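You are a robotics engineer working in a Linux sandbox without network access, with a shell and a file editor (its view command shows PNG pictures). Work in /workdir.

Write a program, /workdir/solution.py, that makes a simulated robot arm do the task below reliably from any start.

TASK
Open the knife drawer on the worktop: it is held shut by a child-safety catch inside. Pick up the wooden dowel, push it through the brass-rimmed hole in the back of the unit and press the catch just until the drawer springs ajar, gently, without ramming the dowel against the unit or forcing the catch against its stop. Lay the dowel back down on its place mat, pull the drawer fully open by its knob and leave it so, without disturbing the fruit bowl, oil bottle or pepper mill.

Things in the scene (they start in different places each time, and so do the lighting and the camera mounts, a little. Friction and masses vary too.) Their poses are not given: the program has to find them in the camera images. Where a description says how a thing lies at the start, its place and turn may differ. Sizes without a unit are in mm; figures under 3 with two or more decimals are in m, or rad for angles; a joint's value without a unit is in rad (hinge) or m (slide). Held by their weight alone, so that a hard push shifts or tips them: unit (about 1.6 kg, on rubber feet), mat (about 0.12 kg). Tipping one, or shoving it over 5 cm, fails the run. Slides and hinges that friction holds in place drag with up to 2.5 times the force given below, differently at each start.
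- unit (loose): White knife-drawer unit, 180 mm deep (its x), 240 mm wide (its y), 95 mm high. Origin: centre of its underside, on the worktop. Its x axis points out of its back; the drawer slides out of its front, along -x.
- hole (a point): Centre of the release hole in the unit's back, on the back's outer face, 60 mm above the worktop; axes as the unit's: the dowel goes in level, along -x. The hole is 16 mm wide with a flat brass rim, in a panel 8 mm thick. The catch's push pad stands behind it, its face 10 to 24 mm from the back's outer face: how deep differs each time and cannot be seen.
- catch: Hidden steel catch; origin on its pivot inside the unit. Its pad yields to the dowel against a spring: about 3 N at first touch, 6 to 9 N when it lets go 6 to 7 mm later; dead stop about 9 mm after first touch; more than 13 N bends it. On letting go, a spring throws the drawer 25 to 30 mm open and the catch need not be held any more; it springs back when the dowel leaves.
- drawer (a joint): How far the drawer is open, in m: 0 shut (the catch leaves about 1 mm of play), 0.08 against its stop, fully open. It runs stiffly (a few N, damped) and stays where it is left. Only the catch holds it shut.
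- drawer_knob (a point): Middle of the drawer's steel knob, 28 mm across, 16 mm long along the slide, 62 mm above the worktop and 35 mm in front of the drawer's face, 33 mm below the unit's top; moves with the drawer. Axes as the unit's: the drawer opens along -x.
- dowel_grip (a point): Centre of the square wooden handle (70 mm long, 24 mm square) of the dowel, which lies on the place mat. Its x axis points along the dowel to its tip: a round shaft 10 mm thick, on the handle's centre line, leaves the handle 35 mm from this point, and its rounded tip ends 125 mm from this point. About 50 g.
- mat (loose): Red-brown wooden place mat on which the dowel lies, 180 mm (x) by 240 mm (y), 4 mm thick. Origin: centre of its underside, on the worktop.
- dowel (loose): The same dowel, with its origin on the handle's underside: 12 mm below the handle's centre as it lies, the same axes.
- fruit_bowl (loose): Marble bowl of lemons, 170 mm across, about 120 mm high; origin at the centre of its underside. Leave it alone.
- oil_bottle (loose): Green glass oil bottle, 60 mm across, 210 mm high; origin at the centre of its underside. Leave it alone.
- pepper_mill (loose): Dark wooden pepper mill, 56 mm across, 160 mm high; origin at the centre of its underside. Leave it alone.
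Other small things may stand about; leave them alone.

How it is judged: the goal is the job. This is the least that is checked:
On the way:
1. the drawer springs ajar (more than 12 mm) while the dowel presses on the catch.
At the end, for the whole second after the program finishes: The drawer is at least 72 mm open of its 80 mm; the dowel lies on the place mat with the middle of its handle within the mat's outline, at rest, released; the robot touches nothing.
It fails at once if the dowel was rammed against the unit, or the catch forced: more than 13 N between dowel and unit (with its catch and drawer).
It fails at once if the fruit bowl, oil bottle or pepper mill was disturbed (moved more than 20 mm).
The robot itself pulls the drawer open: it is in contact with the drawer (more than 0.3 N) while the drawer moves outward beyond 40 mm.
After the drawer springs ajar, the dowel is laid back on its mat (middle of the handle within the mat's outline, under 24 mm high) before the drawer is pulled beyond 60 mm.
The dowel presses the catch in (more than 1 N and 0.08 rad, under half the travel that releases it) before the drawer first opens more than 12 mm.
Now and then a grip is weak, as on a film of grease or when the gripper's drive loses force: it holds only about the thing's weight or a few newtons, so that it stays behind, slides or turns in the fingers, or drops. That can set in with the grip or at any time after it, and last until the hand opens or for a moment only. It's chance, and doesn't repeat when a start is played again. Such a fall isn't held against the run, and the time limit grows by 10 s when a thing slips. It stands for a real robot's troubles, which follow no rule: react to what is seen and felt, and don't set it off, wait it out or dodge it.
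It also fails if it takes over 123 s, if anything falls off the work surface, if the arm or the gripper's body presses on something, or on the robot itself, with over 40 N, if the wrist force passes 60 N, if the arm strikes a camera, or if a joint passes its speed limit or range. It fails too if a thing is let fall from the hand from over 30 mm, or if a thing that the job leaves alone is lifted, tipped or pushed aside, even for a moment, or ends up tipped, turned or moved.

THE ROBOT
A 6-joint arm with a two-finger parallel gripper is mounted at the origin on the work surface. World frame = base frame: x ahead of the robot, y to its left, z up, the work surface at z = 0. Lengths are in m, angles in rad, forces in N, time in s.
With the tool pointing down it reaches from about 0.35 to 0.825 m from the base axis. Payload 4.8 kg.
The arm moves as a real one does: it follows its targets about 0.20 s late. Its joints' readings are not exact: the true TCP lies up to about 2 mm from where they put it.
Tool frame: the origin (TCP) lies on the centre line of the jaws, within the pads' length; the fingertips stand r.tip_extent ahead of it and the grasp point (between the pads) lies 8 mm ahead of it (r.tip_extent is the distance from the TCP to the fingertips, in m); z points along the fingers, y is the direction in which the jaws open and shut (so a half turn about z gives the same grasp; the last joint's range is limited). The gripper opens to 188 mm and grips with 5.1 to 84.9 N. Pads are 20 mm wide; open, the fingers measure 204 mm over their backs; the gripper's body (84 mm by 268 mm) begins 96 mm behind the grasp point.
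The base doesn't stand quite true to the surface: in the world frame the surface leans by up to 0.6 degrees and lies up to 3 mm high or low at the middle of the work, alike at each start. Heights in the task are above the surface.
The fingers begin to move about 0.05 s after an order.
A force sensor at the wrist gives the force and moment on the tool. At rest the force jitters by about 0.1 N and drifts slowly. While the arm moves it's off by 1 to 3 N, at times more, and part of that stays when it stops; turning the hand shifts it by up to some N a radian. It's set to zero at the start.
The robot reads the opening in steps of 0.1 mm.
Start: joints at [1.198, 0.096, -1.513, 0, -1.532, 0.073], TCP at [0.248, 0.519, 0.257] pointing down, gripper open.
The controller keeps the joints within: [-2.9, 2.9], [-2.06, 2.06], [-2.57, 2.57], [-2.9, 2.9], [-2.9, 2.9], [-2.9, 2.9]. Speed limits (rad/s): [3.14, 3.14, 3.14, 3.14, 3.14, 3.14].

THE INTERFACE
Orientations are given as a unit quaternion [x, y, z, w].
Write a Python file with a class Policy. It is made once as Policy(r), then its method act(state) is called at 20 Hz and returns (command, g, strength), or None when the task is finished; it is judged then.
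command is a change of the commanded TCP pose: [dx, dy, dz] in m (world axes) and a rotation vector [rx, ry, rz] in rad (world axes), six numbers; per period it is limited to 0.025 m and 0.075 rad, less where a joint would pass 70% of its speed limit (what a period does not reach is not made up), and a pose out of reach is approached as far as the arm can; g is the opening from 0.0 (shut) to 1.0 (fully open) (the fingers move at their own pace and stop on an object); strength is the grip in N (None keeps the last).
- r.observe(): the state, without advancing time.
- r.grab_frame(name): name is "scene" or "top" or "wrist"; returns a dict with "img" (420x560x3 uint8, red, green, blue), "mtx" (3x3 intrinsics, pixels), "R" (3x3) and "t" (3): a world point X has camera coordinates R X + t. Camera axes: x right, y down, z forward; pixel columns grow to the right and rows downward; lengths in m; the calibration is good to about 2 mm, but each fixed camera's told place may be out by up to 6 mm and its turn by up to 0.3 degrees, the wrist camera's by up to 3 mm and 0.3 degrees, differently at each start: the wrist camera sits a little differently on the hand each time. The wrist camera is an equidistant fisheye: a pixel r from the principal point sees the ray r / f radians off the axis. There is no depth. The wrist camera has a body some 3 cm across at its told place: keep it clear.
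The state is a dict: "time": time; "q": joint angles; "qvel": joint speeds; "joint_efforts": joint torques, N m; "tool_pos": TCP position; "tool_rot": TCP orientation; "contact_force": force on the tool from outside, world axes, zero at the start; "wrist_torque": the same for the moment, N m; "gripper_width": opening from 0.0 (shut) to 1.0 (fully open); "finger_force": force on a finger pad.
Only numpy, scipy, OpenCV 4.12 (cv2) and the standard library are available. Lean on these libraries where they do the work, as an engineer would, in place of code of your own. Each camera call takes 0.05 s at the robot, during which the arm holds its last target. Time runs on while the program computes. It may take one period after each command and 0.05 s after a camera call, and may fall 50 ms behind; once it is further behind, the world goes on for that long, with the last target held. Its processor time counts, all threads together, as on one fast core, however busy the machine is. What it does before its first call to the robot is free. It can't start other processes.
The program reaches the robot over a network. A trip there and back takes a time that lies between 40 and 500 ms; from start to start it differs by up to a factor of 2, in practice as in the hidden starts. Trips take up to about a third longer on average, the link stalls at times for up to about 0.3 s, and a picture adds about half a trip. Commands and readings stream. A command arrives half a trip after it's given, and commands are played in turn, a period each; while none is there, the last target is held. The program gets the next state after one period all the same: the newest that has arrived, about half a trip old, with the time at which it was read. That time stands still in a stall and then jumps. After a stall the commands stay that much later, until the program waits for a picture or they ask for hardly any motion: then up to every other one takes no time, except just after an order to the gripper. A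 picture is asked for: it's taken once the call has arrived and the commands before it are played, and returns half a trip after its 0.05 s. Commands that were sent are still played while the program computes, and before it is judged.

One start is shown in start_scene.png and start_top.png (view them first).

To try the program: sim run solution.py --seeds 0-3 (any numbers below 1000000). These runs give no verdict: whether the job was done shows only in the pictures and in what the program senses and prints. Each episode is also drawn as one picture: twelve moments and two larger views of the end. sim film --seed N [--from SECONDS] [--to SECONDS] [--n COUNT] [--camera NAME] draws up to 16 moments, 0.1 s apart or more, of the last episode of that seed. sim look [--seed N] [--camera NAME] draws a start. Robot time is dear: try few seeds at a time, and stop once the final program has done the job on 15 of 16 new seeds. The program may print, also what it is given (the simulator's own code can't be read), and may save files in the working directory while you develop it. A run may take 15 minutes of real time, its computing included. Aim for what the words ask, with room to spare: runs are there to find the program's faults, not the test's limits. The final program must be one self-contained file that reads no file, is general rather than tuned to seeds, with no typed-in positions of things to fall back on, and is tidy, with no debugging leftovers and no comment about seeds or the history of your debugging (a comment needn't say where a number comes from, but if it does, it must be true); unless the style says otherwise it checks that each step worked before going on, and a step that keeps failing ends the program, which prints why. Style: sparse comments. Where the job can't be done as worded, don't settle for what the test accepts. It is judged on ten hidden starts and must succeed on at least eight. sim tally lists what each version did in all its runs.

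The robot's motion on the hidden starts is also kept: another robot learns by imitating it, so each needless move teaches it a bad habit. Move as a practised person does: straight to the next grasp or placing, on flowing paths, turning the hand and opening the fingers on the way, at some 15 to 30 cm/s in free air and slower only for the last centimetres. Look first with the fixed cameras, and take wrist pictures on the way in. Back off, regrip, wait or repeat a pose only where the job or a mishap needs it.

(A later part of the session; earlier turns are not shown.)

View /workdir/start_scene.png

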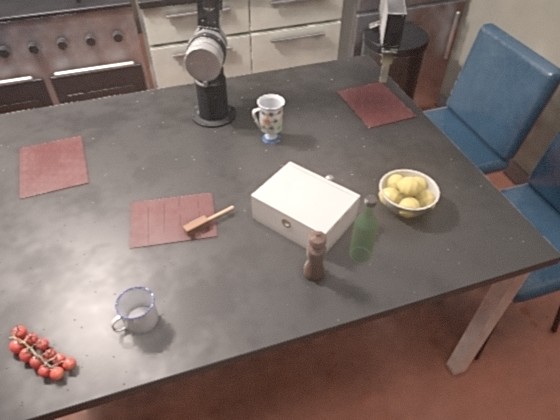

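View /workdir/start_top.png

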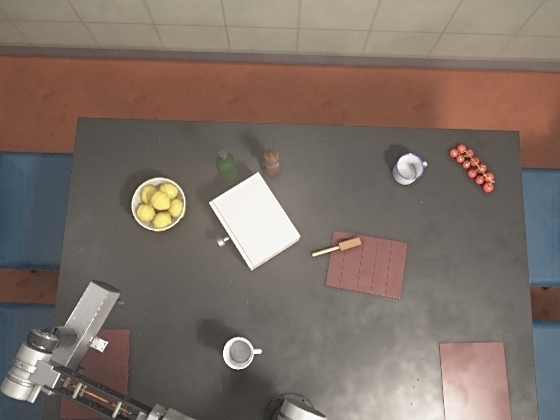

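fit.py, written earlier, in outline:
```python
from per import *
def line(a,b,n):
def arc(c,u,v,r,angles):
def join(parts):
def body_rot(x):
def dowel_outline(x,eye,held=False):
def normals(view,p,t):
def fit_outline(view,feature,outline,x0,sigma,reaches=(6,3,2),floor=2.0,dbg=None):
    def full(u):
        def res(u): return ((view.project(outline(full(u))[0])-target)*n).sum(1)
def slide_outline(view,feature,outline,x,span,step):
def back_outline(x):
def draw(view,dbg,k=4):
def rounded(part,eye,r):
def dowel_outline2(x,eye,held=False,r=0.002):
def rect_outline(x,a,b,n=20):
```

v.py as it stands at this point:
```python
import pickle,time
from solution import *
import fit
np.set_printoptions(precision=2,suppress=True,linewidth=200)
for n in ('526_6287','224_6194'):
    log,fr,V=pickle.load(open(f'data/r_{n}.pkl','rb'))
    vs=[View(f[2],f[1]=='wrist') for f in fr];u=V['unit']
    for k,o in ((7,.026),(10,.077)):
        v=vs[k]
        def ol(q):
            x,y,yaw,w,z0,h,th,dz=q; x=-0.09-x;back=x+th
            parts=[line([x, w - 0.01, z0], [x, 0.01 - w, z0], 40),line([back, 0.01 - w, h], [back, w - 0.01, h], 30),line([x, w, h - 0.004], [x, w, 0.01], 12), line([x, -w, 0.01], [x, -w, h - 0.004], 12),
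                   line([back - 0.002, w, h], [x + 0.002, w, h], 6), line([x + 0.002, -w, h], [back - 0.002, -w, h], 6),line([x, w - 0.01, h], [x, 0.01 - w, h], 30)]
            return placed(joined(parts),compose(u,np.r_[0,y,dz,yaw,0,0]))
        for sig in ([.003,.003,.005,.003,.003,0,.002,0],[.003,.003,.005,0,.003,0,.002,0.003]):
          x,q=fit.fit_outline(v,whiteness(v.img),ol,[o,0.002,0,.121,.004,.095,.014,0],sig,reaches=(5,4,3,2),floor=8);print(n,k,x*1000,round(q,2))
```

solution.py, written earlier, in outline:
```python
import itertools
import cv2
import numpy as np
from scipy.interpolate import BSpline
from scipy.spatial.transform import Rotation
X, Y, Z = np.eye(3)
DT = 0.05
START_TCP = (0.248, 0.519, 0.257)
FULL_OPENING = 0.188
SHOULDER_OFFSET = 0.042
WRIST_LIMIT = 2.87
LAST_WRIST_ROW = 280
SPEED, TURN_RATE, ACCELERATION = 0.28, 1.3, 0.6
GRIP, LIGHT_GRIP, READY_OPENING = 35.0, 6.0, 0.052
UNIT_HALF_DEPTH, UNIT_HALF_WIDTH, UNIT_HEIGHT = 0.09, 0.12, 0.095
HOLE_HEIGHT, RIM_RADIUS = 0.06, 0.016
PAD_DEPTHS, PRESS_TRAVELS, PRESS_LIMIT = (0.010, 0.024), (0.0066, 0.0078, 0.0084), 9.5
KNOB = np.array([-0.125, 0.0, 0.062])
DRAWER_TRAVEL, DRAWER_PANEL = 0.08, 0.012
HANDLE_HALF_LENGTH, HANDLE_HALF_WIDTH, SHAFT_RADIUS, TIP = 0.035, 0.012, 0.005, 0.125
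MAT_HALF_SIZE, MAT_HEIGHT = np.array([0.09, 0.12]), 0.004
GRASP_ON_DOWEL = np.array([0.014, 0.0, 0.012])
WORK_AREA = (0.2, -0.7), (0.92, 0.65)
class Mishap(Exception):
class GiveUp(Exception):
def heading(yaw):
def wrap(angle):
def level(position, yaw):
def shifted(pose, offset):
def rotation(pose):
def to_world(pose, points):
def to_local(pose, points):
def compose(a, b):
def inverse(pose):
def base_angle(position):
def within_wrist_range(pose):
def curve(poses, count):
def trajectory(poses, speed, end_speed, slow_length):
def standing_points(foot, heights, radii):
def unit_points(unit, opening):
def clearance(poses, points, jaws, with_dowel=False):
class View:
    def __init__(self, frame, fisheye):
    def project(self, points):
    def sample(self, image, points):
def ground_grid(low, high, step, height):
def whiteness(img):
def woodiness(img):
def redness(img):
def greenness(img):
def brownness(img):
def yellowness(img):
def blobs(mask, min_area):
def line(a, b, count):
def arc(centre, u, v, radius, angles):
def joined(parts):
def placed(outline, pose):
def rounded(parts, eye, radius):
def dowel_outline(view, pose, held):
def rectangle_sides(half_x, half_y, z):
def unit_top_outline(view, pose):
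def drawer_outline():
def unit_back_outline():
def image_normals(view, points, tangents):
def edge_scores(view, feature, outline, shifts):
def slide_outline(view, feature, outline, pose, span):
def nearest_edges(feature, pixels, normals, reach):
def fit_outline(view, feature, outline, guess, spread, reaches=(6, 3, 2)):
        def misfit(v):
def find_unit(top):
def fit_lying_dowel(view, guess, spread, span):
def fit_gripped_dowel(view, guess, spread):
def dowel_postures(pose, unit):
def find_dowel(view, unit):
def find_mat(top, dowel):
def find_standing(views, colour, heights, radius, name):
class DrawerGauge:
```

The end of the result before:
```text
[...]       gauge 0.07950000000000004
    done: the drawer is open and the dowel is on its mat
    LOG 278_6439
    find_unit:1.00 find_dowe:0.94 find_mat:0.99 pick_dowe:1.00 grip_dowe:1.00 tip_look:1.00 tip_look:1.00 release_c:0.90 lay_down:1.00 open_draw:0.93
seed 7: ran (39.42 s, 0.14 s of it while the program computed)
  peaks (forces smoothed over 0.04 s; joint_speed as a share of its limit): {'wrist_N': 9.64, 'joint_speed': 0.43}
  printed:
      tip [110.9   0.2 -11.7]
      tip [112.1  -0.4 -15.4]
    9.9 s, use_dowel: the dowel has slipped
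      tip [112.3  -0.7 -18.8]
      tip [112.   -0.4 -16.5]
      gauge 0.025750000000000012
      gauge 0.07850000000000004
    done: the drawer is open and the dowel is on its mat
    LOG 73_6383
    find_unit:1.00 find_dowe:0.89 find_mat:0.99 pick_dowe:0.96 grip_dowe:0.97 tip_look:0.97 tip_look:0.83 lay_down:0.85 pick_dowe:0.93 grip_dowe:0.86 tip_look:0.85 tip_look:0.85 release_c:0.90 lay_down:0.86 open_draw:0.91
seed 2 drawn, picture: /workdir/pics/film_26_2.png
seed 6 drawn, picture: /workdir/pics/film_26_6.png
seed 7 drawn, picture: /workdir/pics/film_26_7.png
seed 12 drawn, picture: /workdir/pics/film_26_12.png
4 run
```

```bash
cd /workdir; cat > v.py <<'E'
import pickle,time
from solution import *
from fit import draw
np.set_printoptions(precision=1,suppress=True,linewidth=200)
ims=[]
for n in ('414_6375','73_6383'):
    log,fr,V=pickle.load(open(f'data/r_{n}.pkl','rb'))
    for a,x,q in V['fits']:
        if a in('pick_dowel','grip_dowel','lay_down','open_drawer','release_catch'):print(a,x[:3]*1000,np.degrees(x[3:]))
    F=np.array([np.linalg.norm(l[3]['contact_force']) for l in log]);last=None
    import itertools
    for k,g in itertools.groupby(range(len(log)),key=lambda i:log[i][0]):
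        g=list(g);i=g[F[g].argmax()]
        if F[i]>5:print(k,round(log[i][3]['time'],1),log[i][3]['contact_force'])
    for f in fr:
        if f[0] in('grip_dowel','release_catch') and f[1]=='wrist':
            im=f[2]['img'];gb=np.clip(woodiness(im.astype('f4'))*4+40,0,255).astype('u1')
            ims.append(np.vstack([cv2.resize(z[175:265,270:350],None,fx=4,fy=4,interpolation=cv2.INTER_CUBIC) for z in (im[:,:,::-1],np.dstack([gb]*3))]))
cv2.imwrite('pics/a.png',np.vstack([np.hstack(ims[:7]),np.hstack(ims[7:14])]))
E
python3 v.py
```

View /workdir/pics/a.png

```text
pick_dowel [ 467.1 -221.9   28.5] [151.9   0.    0. ]
grip_dowel [ 462.4 -227.4   28.6] [130.2   0.    0. ]
lay_down [ 422.4 -310.7   28.5] [90.2  0.   0. ]
pick_dowel [ 422.9 -310.6   28.2] [90.5  0.   0. ]
grip_dowel [ 422.5 -310.7   28.1] [90.5  0.   0. ]
lay_down [ 422.7 -310.4   28.6] [90.4  0.   0. ]
pick_dowel [ 422.9 -310.1   27.8] [90.5  0.   0. ]
grip_dowel [ 422.6 -310.    27.6] [90.5  0.   0. ]
lay_down [ 422.3 -310.7   28.7] [90.1  0.   0. ]
pick_dowel [ 422.8 -310.2   26.5] [90.2  0.   0. ]
grip_dowel [ 422.1 -310.1   26.3] [90.2  0.   0. ]
release_catch [607.3  23.2   4.4] [271.   -0.1   0. ]
lay_down [ 428.3 -301.9   26.3] [74.9  0.   0. ]
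pick_dowel [ 449.6 -299.8   18.6] [74.  0.  0.]
grip_dowel [ 450.3 -299.6   18.8] [73.8  0.   0. ]
release_catch [607.3  23.2   4.2] [271.1  -0.2   0. ]
lay_down [ 416.7 -311.    28.6] [86.7  0.   0. ]
open_drawer [608.   49.4   5.6] [-88.9  -0.2   0. ]
open_drawer [608.  104.8   4.2] [-89.   -0.2   0. ]
open_drawer [608.2 104.7   4.3] [-89.1  -0.2   0. ]
open_drawer [608.7 104.6   4. ] [-89.3  -0.2   0. ]
use_dowel/pick_dowel/travel/move 3.0 [ 1.6 -4.8 -2. ]
use_dowel/release_catch/travel/move 35.9 [-4.9  1.7  1.3]
recover_dowel/lay_down/travel/move 41.1 [ 3.5  5.4 -0.2]
recover_dowel/lay_down/set_jaws/pause 43.7 [-3.3  2.7 20.2]
use_dowel/pick_dowel/travel/move 44.3 [-5.   3.7 30.2]
use_dowel/release_catch/ease_to 54.9 [-0.3 -5.8  1.2]
use_dowel/lay_down/move 55.4 [-0.4 -5.5  1.1]
use_dowel/lay_down/travel/move 57.0 [3.1 6.6 1.4]
open_drawer/pull/move 63.7 [-4.2 -2.1  9.8]
open_drawer/pull/ease_to 66.6 [ 2.6 -4.9  0.8]
open_drawer/pull/move 66.8 [ 2.1 -4.5  1.4]
open_drawer/set_jaws/pause 66.9 [ 1.9 -4.9  1.1]
open_drawer/move 67.2 [ 2.2 -4.9  1.1]
pick_dowel [ 518.6 -249.4   17.8] [-7.9  0.   0. ]
grip_dowel [ 518.8 -249.9   17.9] [-7.7  0.   0. ]
lay_down [ 512.9 -351.1   17.3] [90.4  0.   0. ]
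pick_dowel [ 513.  -352.    19.9] [90.5  0.   0. ]
grip_dowel [ 513.3 -351.9   19.7] [90.5  0.   0. ]
release_catch [493.4 -27.4   1.4] [270.5  -0.3   0.1]
lay_down [ 514.1 -351.2   17.6] [90.6  0.   0. ]
open_drawer [496.8   0.1   2.8] [-89.7  -0.3   0.1]
recover_dowel/lay_down/travel/move 10.7 [0.6 7.  0.4]
use_dowel/release_catch/ease_to 24.5 [ 0.9 -6.2 -0.2]
use_dowel/lay_down/move 25.7 [ 0.6 -6.   0.8]
open_drawer/pull/move 34.1 [-1.1 -0.6 10.6]
open_drawer/pull/ease_to 34.7 [ 1.1 -1.6  4.9]
```

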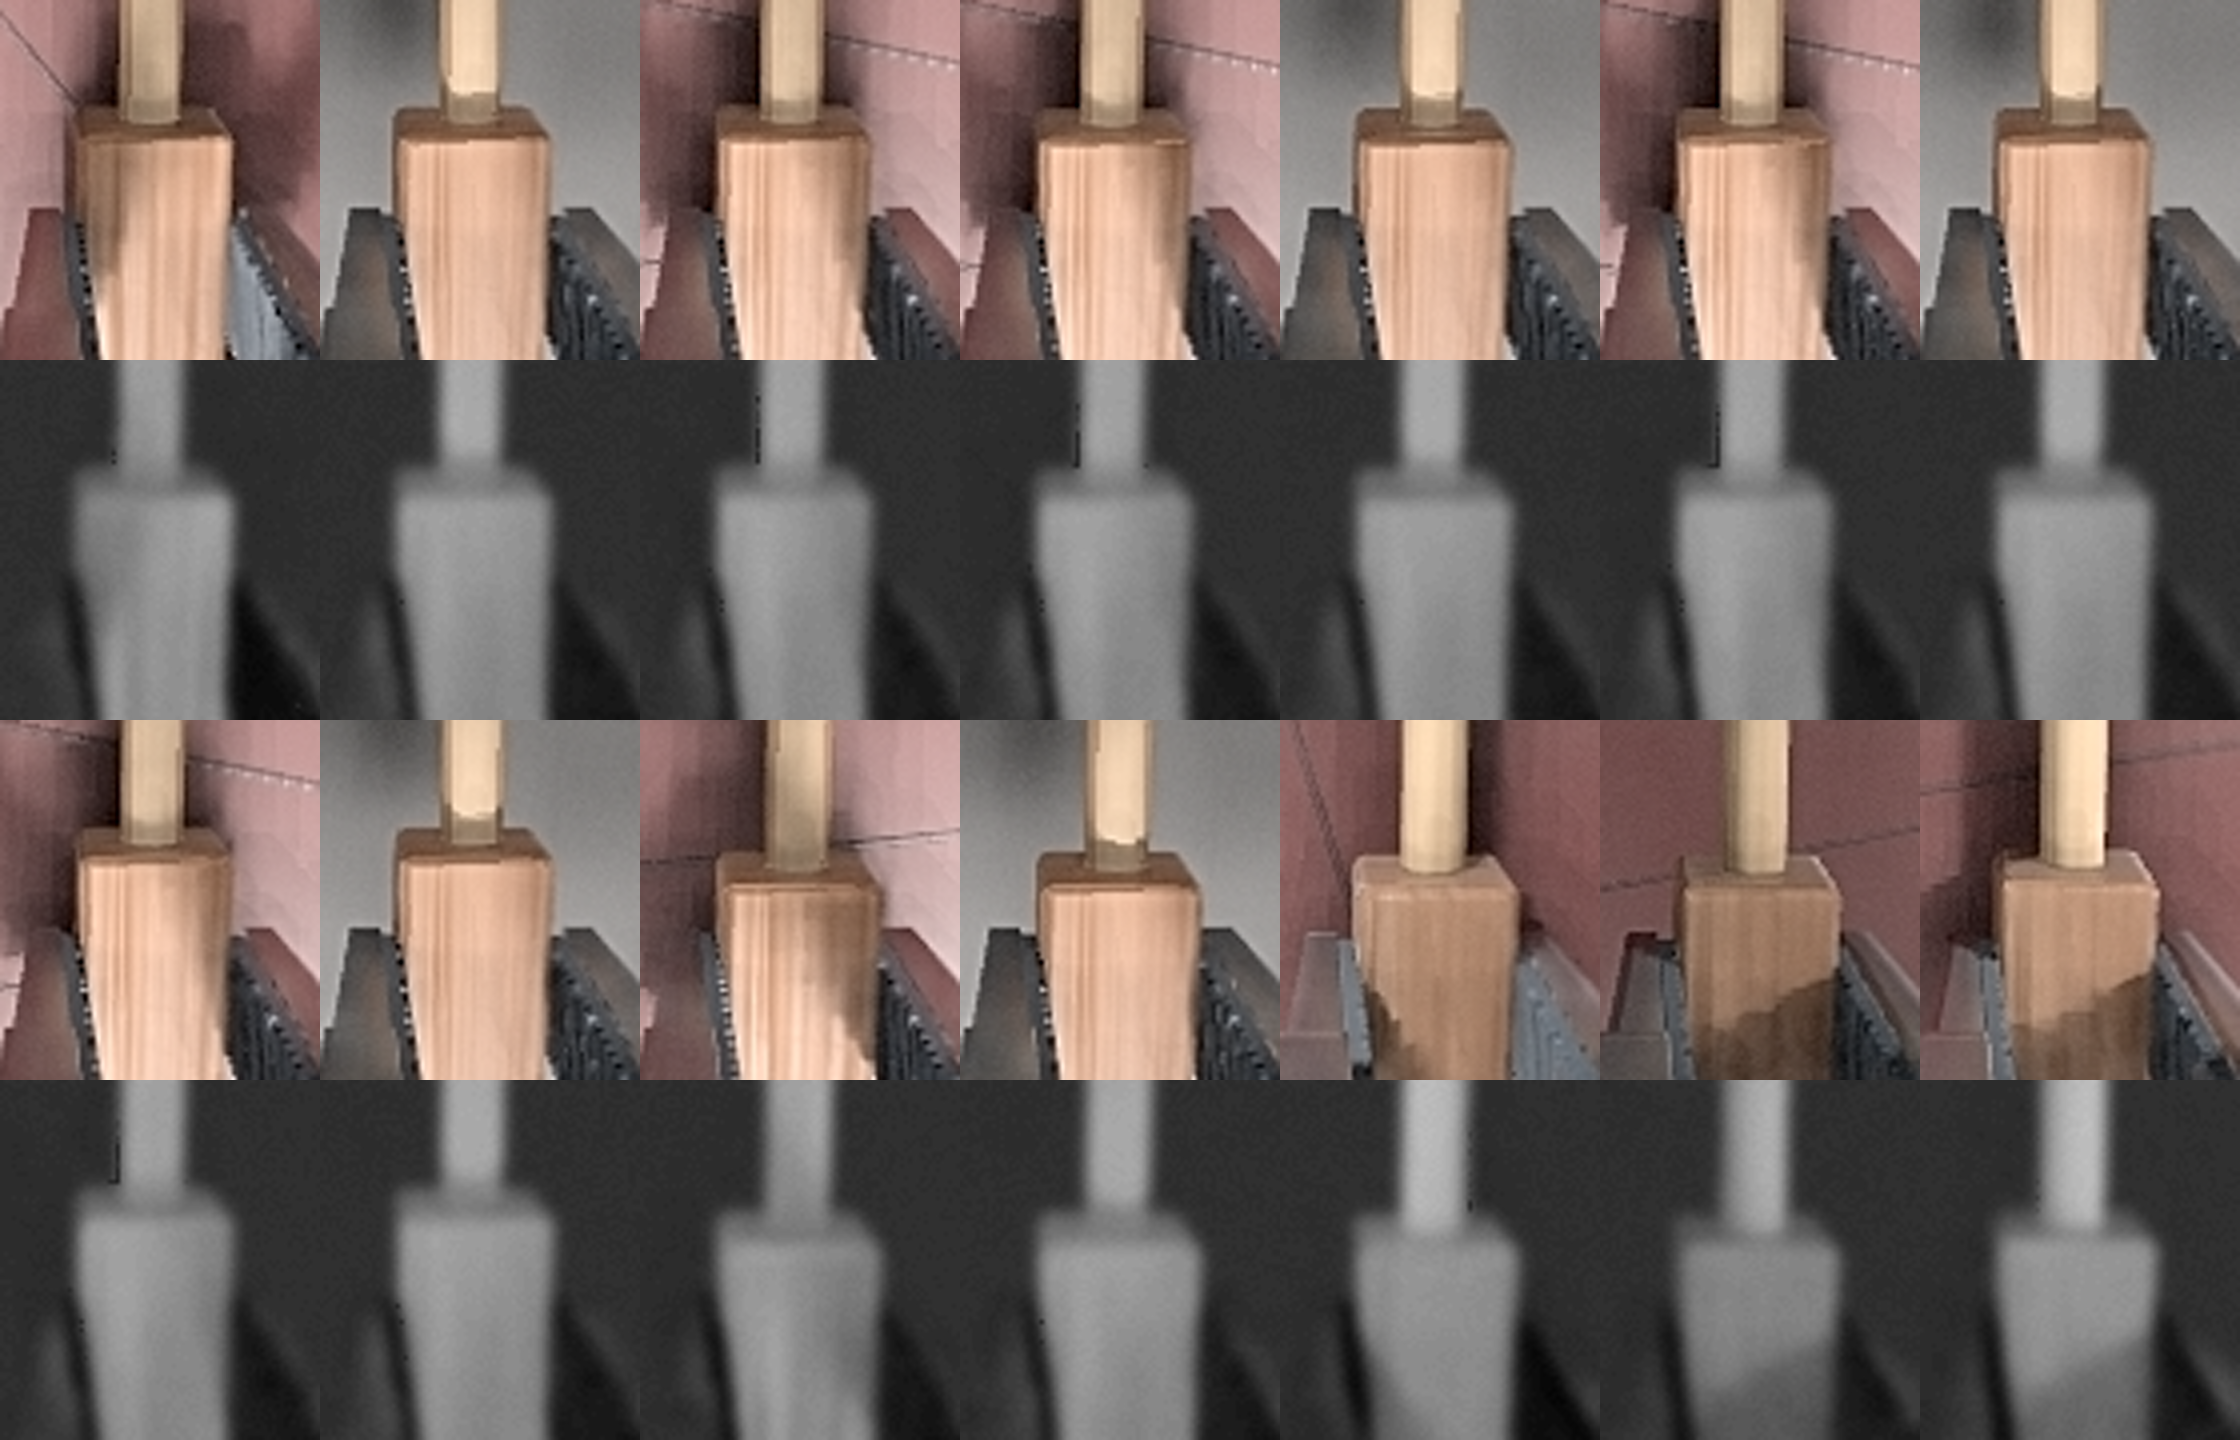

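```bash
cd /workdir; cat > v.py <<'E'
import pickle,time
from solution import *
from fit import draw
np.set_printoptions(precision=1,suppress=True,linewidth=200)
ims=[]
log,fr,V=pickle.load(open(f'data/r_414_6375.pkl','rb'))
P=[x for a,x,q in V['fits'] if a=='pick_dowel']
for f,x in zip([f for f in fr if f[0]=='pick_dowel'],P):
    v=View(f[2],1);p=v.project(to_world(x,dowel_outline(v,x,False)[0]));ims.append(draw(v,[p,p,[1]*len(p)])[200:1200,1000:1440]);print(v.eye*1000,f[3]['tool_pos']*1000,f[4]['target'][:3]*1000,f[4]['dowel'][:3]*1000)
cv2.imwrite('pics/a.png',np.hstack(ims))
for w,p,j,st in log:
    if 38<st['time']<46 and int(st['time']*20)%3==0:print(round(st['time'],1),w,p[:3]*1000,st['tool_pos']*1000,st['contact_force'],round(st['gripper_width']*188,1))
E
python3 v.py
```

View /workdir/pics/a.png

```text
[ 385.1 -179.6  288.4] [ 451.8 -209.2   96.5] [ 453.7 -209.8   93. ] [ 466.1 -216.4   16. ]
[ 403.2 -231.1  275.2] [ 422.5 -296.8  103.7] [ 422.3 -296.7  105.5] [ 422.4 -310.7   28.5]
[ 403.3 -230.7  275.4] [ 423.1 -296.3  103.1] [ 422.6 -296.4  105.6] [ 422.7 -310.4   28.6]
[ 402.8 -231.   277.6] [ 422.4 -296.9  104. ] [ 422.3 -296.7  105.7] [ 422.3 -310.7   28.7]
[ 429.8 -220.9  301.8] [ 432.6 -289.   107.4] [ 432.  -288.4  103.3] [ 428.3 -301.9   26.3]
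38.1 use_dowel/release_catch/feel_for_pad [ 611.8 -186.6   78. ] [ 612.1 -189.8   77.5] [-0.5  0.4 -0.6] 23.6
38.3 use_dowel/release_catch/feel_for_pad [ 611.7 -185.2   78. ] [ 611.6 -189.1   76.7] [-0.5 -0.1 -0.4] 23.6
38.4 use_dowel/release_catch/feel_for_pad [ 611.7 -183.9   78. ] [ 611.2 -188.2   76.1] [-0.7 -0.1 -0.5] 23.6
38.6 use_dowel/release_catch/feel_for_pad [ 611.7 -182.5   78. ] [ 611.4 -187.1   77.4] [-0.5 -0.2 -0.2] 23.6
38.7 use_dowel/release_catch/feel_for_pad [ 611.7 -181.2   78. ] [ 611.6 -185.9   78. ] [-0.4 -0.  -0.5] 23.6
38.9 use_dowel/release_catch/feel_for_pad [ 611.6 -179.8   78. ] [ 611.6 -184.6   78.3] [-0.8 -0.3 -0.3] 23.6
38.9 use_dowel/release_catch/feel_for_pad [ 611.6 -179.4   78. ] [ 611.6 -184.3   78.4] [-0.7 -0.3 -0.3] 23.6
39.0 use_dowel/release_catch/feel_for_pad [ 611.6 -178.    78. ] [ 611.6 -182.9   78.4] [-0.5 -0.3 -0. ] 23.6
39.2 use_dowel/release_catch/feel_for_pad [ 611.6 -177.1   78. ] [ 611.6 -181.9   78.5] [-0.5 -0.1 -0.1] 23.6
39.2 use_dowel/release_catch/feel_for_pad [ 611.6 -176.7   78. ] [ 611.6 -181.6   78.5] [-0.3 -0.  -0. ] 23.6
39.3 use_dowel/release_catch/feel_for_pad [ 611.6 -175.8   78. ] [ 611.6 -180.5   78.5] [-0.2 -0.3  0. ] 23.6
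39.5 use_dowel/release_catch/feel_for_pad [ 611.5 -174.    78. ] [ 611.6 -179.3   78.6] [-0.4 -1.  -0.1] 23.6
39.6 use_dowel/release_catch/feel_for_pad [ 611.5 -172.8   78. ] [ 611.1 -179.4   78.5] [-0.2 -0.5 -0.1] 23.6
39.8 use_dowel/release_catch/feel_for_pad [ 611.5 -172.8   78. ] [ 610.7 -179.3   78.5] [-0.2 -0.7 -0.1] 23.6
39.9 recover_dowel/lay_down/move [ 611.7 -182.7   78. ] [ 610.9 -178.5   78.8] [-0.2 -3.1  0.7] 23.6
40.1 recover_dowel/lay_down/move [ 611.8 -189.2   78. ] [ 611.6 -175.1   79.1] [-0.6 -0.8  2.2] 23.6
40.2 recover_dowel/lay_down/move [ 611.9 -195.7   78. ] [ 611.7 -173.4   79. ] [-0.6 -0.2  2.8] 23.6
40.4 recover_dowel/lay_down/travel/move [ 611.9 -196.4   81.2] [ 611.6 -173.4   79.4] [-0.4  0.5  2.3] 23.6
40.5 recover_dowel/lay_down/travel/move [ 611.5 -196.7   97.3] [ 611.1 -183.2   78.5] [-0.9  0.2 -0.8] 23.6
40.7 recover_dowel/lay_down/travel/move [ 597.9 -204.   119.9] [ 611.4 -192.6   78.3] [-0.4 -0.2 -0.3] 23.6
40.8 recover_dowel/lay_down/travel/move [ 562.5 -222.9  122.9] [ 610.9 -198.3   80.8] [-0.5  0.1 -0.9] 23.6
41.0 recover_dowel/lay_down/travel/move [ 525.8 -242.5  120.5] [ 609.8 -198.4   90.5] [-0.1  0.3 -1.5] 23.6
41.1 recover_dowel/lay_down/travel/move [ 477.1 -268.5  115.6] [ 599.4 -204.2  118.9] [ 1.3 -0.9  1.9] 23.6
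41.3 recover_dowel/lay_down/travel/move [ 454.1 -280.9  110.8] [ 575.3 -217.3  124.3] [ 0.2  0.3 -0.5] 23.6
41.4 recover_dowel/lay_down/travel/move [ 430.8 -293.3   98.5] [ 538.9 -236.7  124.5] [-0.5  1.2 -0. ] 23.6
41.6 recover_dowel/lay_down/travel/move [ 424.1 -296.9   84.8] [ 502.6 -256.7  121.9] [-0.2 -0.2 -0.4] 23.6
41.7 recover_dowel/lay_down/move [ 423.9 -297.    80.7] [ 469.3 -274.9  116.8] [-0.6 -0.2  0.8] 23.6
41.9 recover_dowel/lay_down/move [ 423.9 -297.    77. ] [ 437.4 -291.9  105.5] [-2.4 -3.2  0.6] 23.6
42.0 recover_dowel/lay_down/move [ 423.9 -297.    73.3] [ 427.2 -296.3   91.8] [-0.7 -0.2 -1. ] 23.9
42.2 recover_dowel/lay_down/move [ 423.9 -297.    69.6] [ 424.7 -297.5   85. ] [-1.2  0.4 -0.8] 23.9
42.3 recover_dowel/lay_down/move [ 423.9 -297.    65.9] [ 424.9 -297.7   81.7] [-0.5 -0.1  0.9] 9.9
42.3 recover_dowel/lay_down/move [ 423.9 -297.    64.7] [ 424.7 -297.7   80.3] [-0.6 -0.   1. ] 4.2
42.5 recover_dowel/lay_down/move [ 423.9 -297.    62.2] [ 424.3 -297.5   76.3] [-0.8 -0.1  0.4] 0.5
42.6 recover_dowel/lay_down/move [ 423.9 -297.    58.5] [ 424.  -297.4   71.7] [-0.5  0.2  0.3] 0.5
42.6 recover_dowel/lay_down/move [ 423.9 -297.    57.2] [ 424.  -297.3   70.7] [-0.5 -0.2  0.2] 0.5
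42.8 recover_dowel/lay_down/move [ 423.9 -297.    54.8] [ 423.9 -297.1   67.5] [-1.  -0.5  0.3] 0.5
42.9 recover_dowel/lay_down/move [ 423.9 -297.    51. ] [ 423.9 -297.1   63.7] [-0.  -0.3 -0. ] 0.5
43.0 recover_dowel/lay_down/move [ 423.9 -297.    47.3] [ 423.9 -297.1   60.1] [-0.2 -0.5  0.4] 0.5
43.4 recover_dowel/lay_down/set_jaws/pause [ 423.9 -297.    41.6] [ 423.9 -297.1   52.4] [-0.3 -0.3  0.2] 0.5
43.7 recover_dowel/lay_down/set_jaws/pause [ 423.9 -297.    41.6] [ 424.9 -297.8   48.2] [-3.3  2.7 20.2] 0.5
44.3 use_dowel/pick_dowel/travel/move [ 423.9 -297.    53.6] [ 426.  -298.4   48.1] [-5.   3.6 30.1] 0.6
44.4 use_dowel/pick_dowel/travel/move [ 423.9 -297.    77.8] [ 425.4 -301.3   48.2] [-3.3  0.9 22.6] 35.5
44.6 use_dowel/pick_dowel/travel/move [ 424.1 -296.8  114.7] [ 425.5 -301.9   48.2] [-5.  -0.7 24.5] 51.1
44.7 use_dowel/pick_dowel/travel/move [ 427.5 -293.2  143.2] [ 423.8 -296.9   49.4] [-1.4 -1.4 -2.6] 52.0
44.9 use_dowel/pick_dowel/travel/move [ 431.5 -289.   130. ] [ 422.9 -292.5   66.3] [ 0.6  1.8 -1.4] 52.0
45.0 use_dowel/pick_dowel/travel/move [ 432.  -288.5  110.2] [ 425.2 -294.9   94.3] [ 0.5 -0.1 -0.4] 52.0
45.2 use_dowel/pick_dowel/travel/move [ 432.  -288.4  103.3] [ 428.2 -295.2  131.1] [-1.5 -1.1  2.6] 52.0
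45.8 use_dowel/pick_dowel/move [ 434.9 -288.2   97.4] [ 432.5 -288.9  105.3] [-0.5 -0.2 -0.1] 52.0
45.9 use_dowel/pick_dowel/move [ 442.5 -287.4   80. ] [ 432.2 -288.7  104.3] [-0.4 -0.2  0.3] 52.0
```

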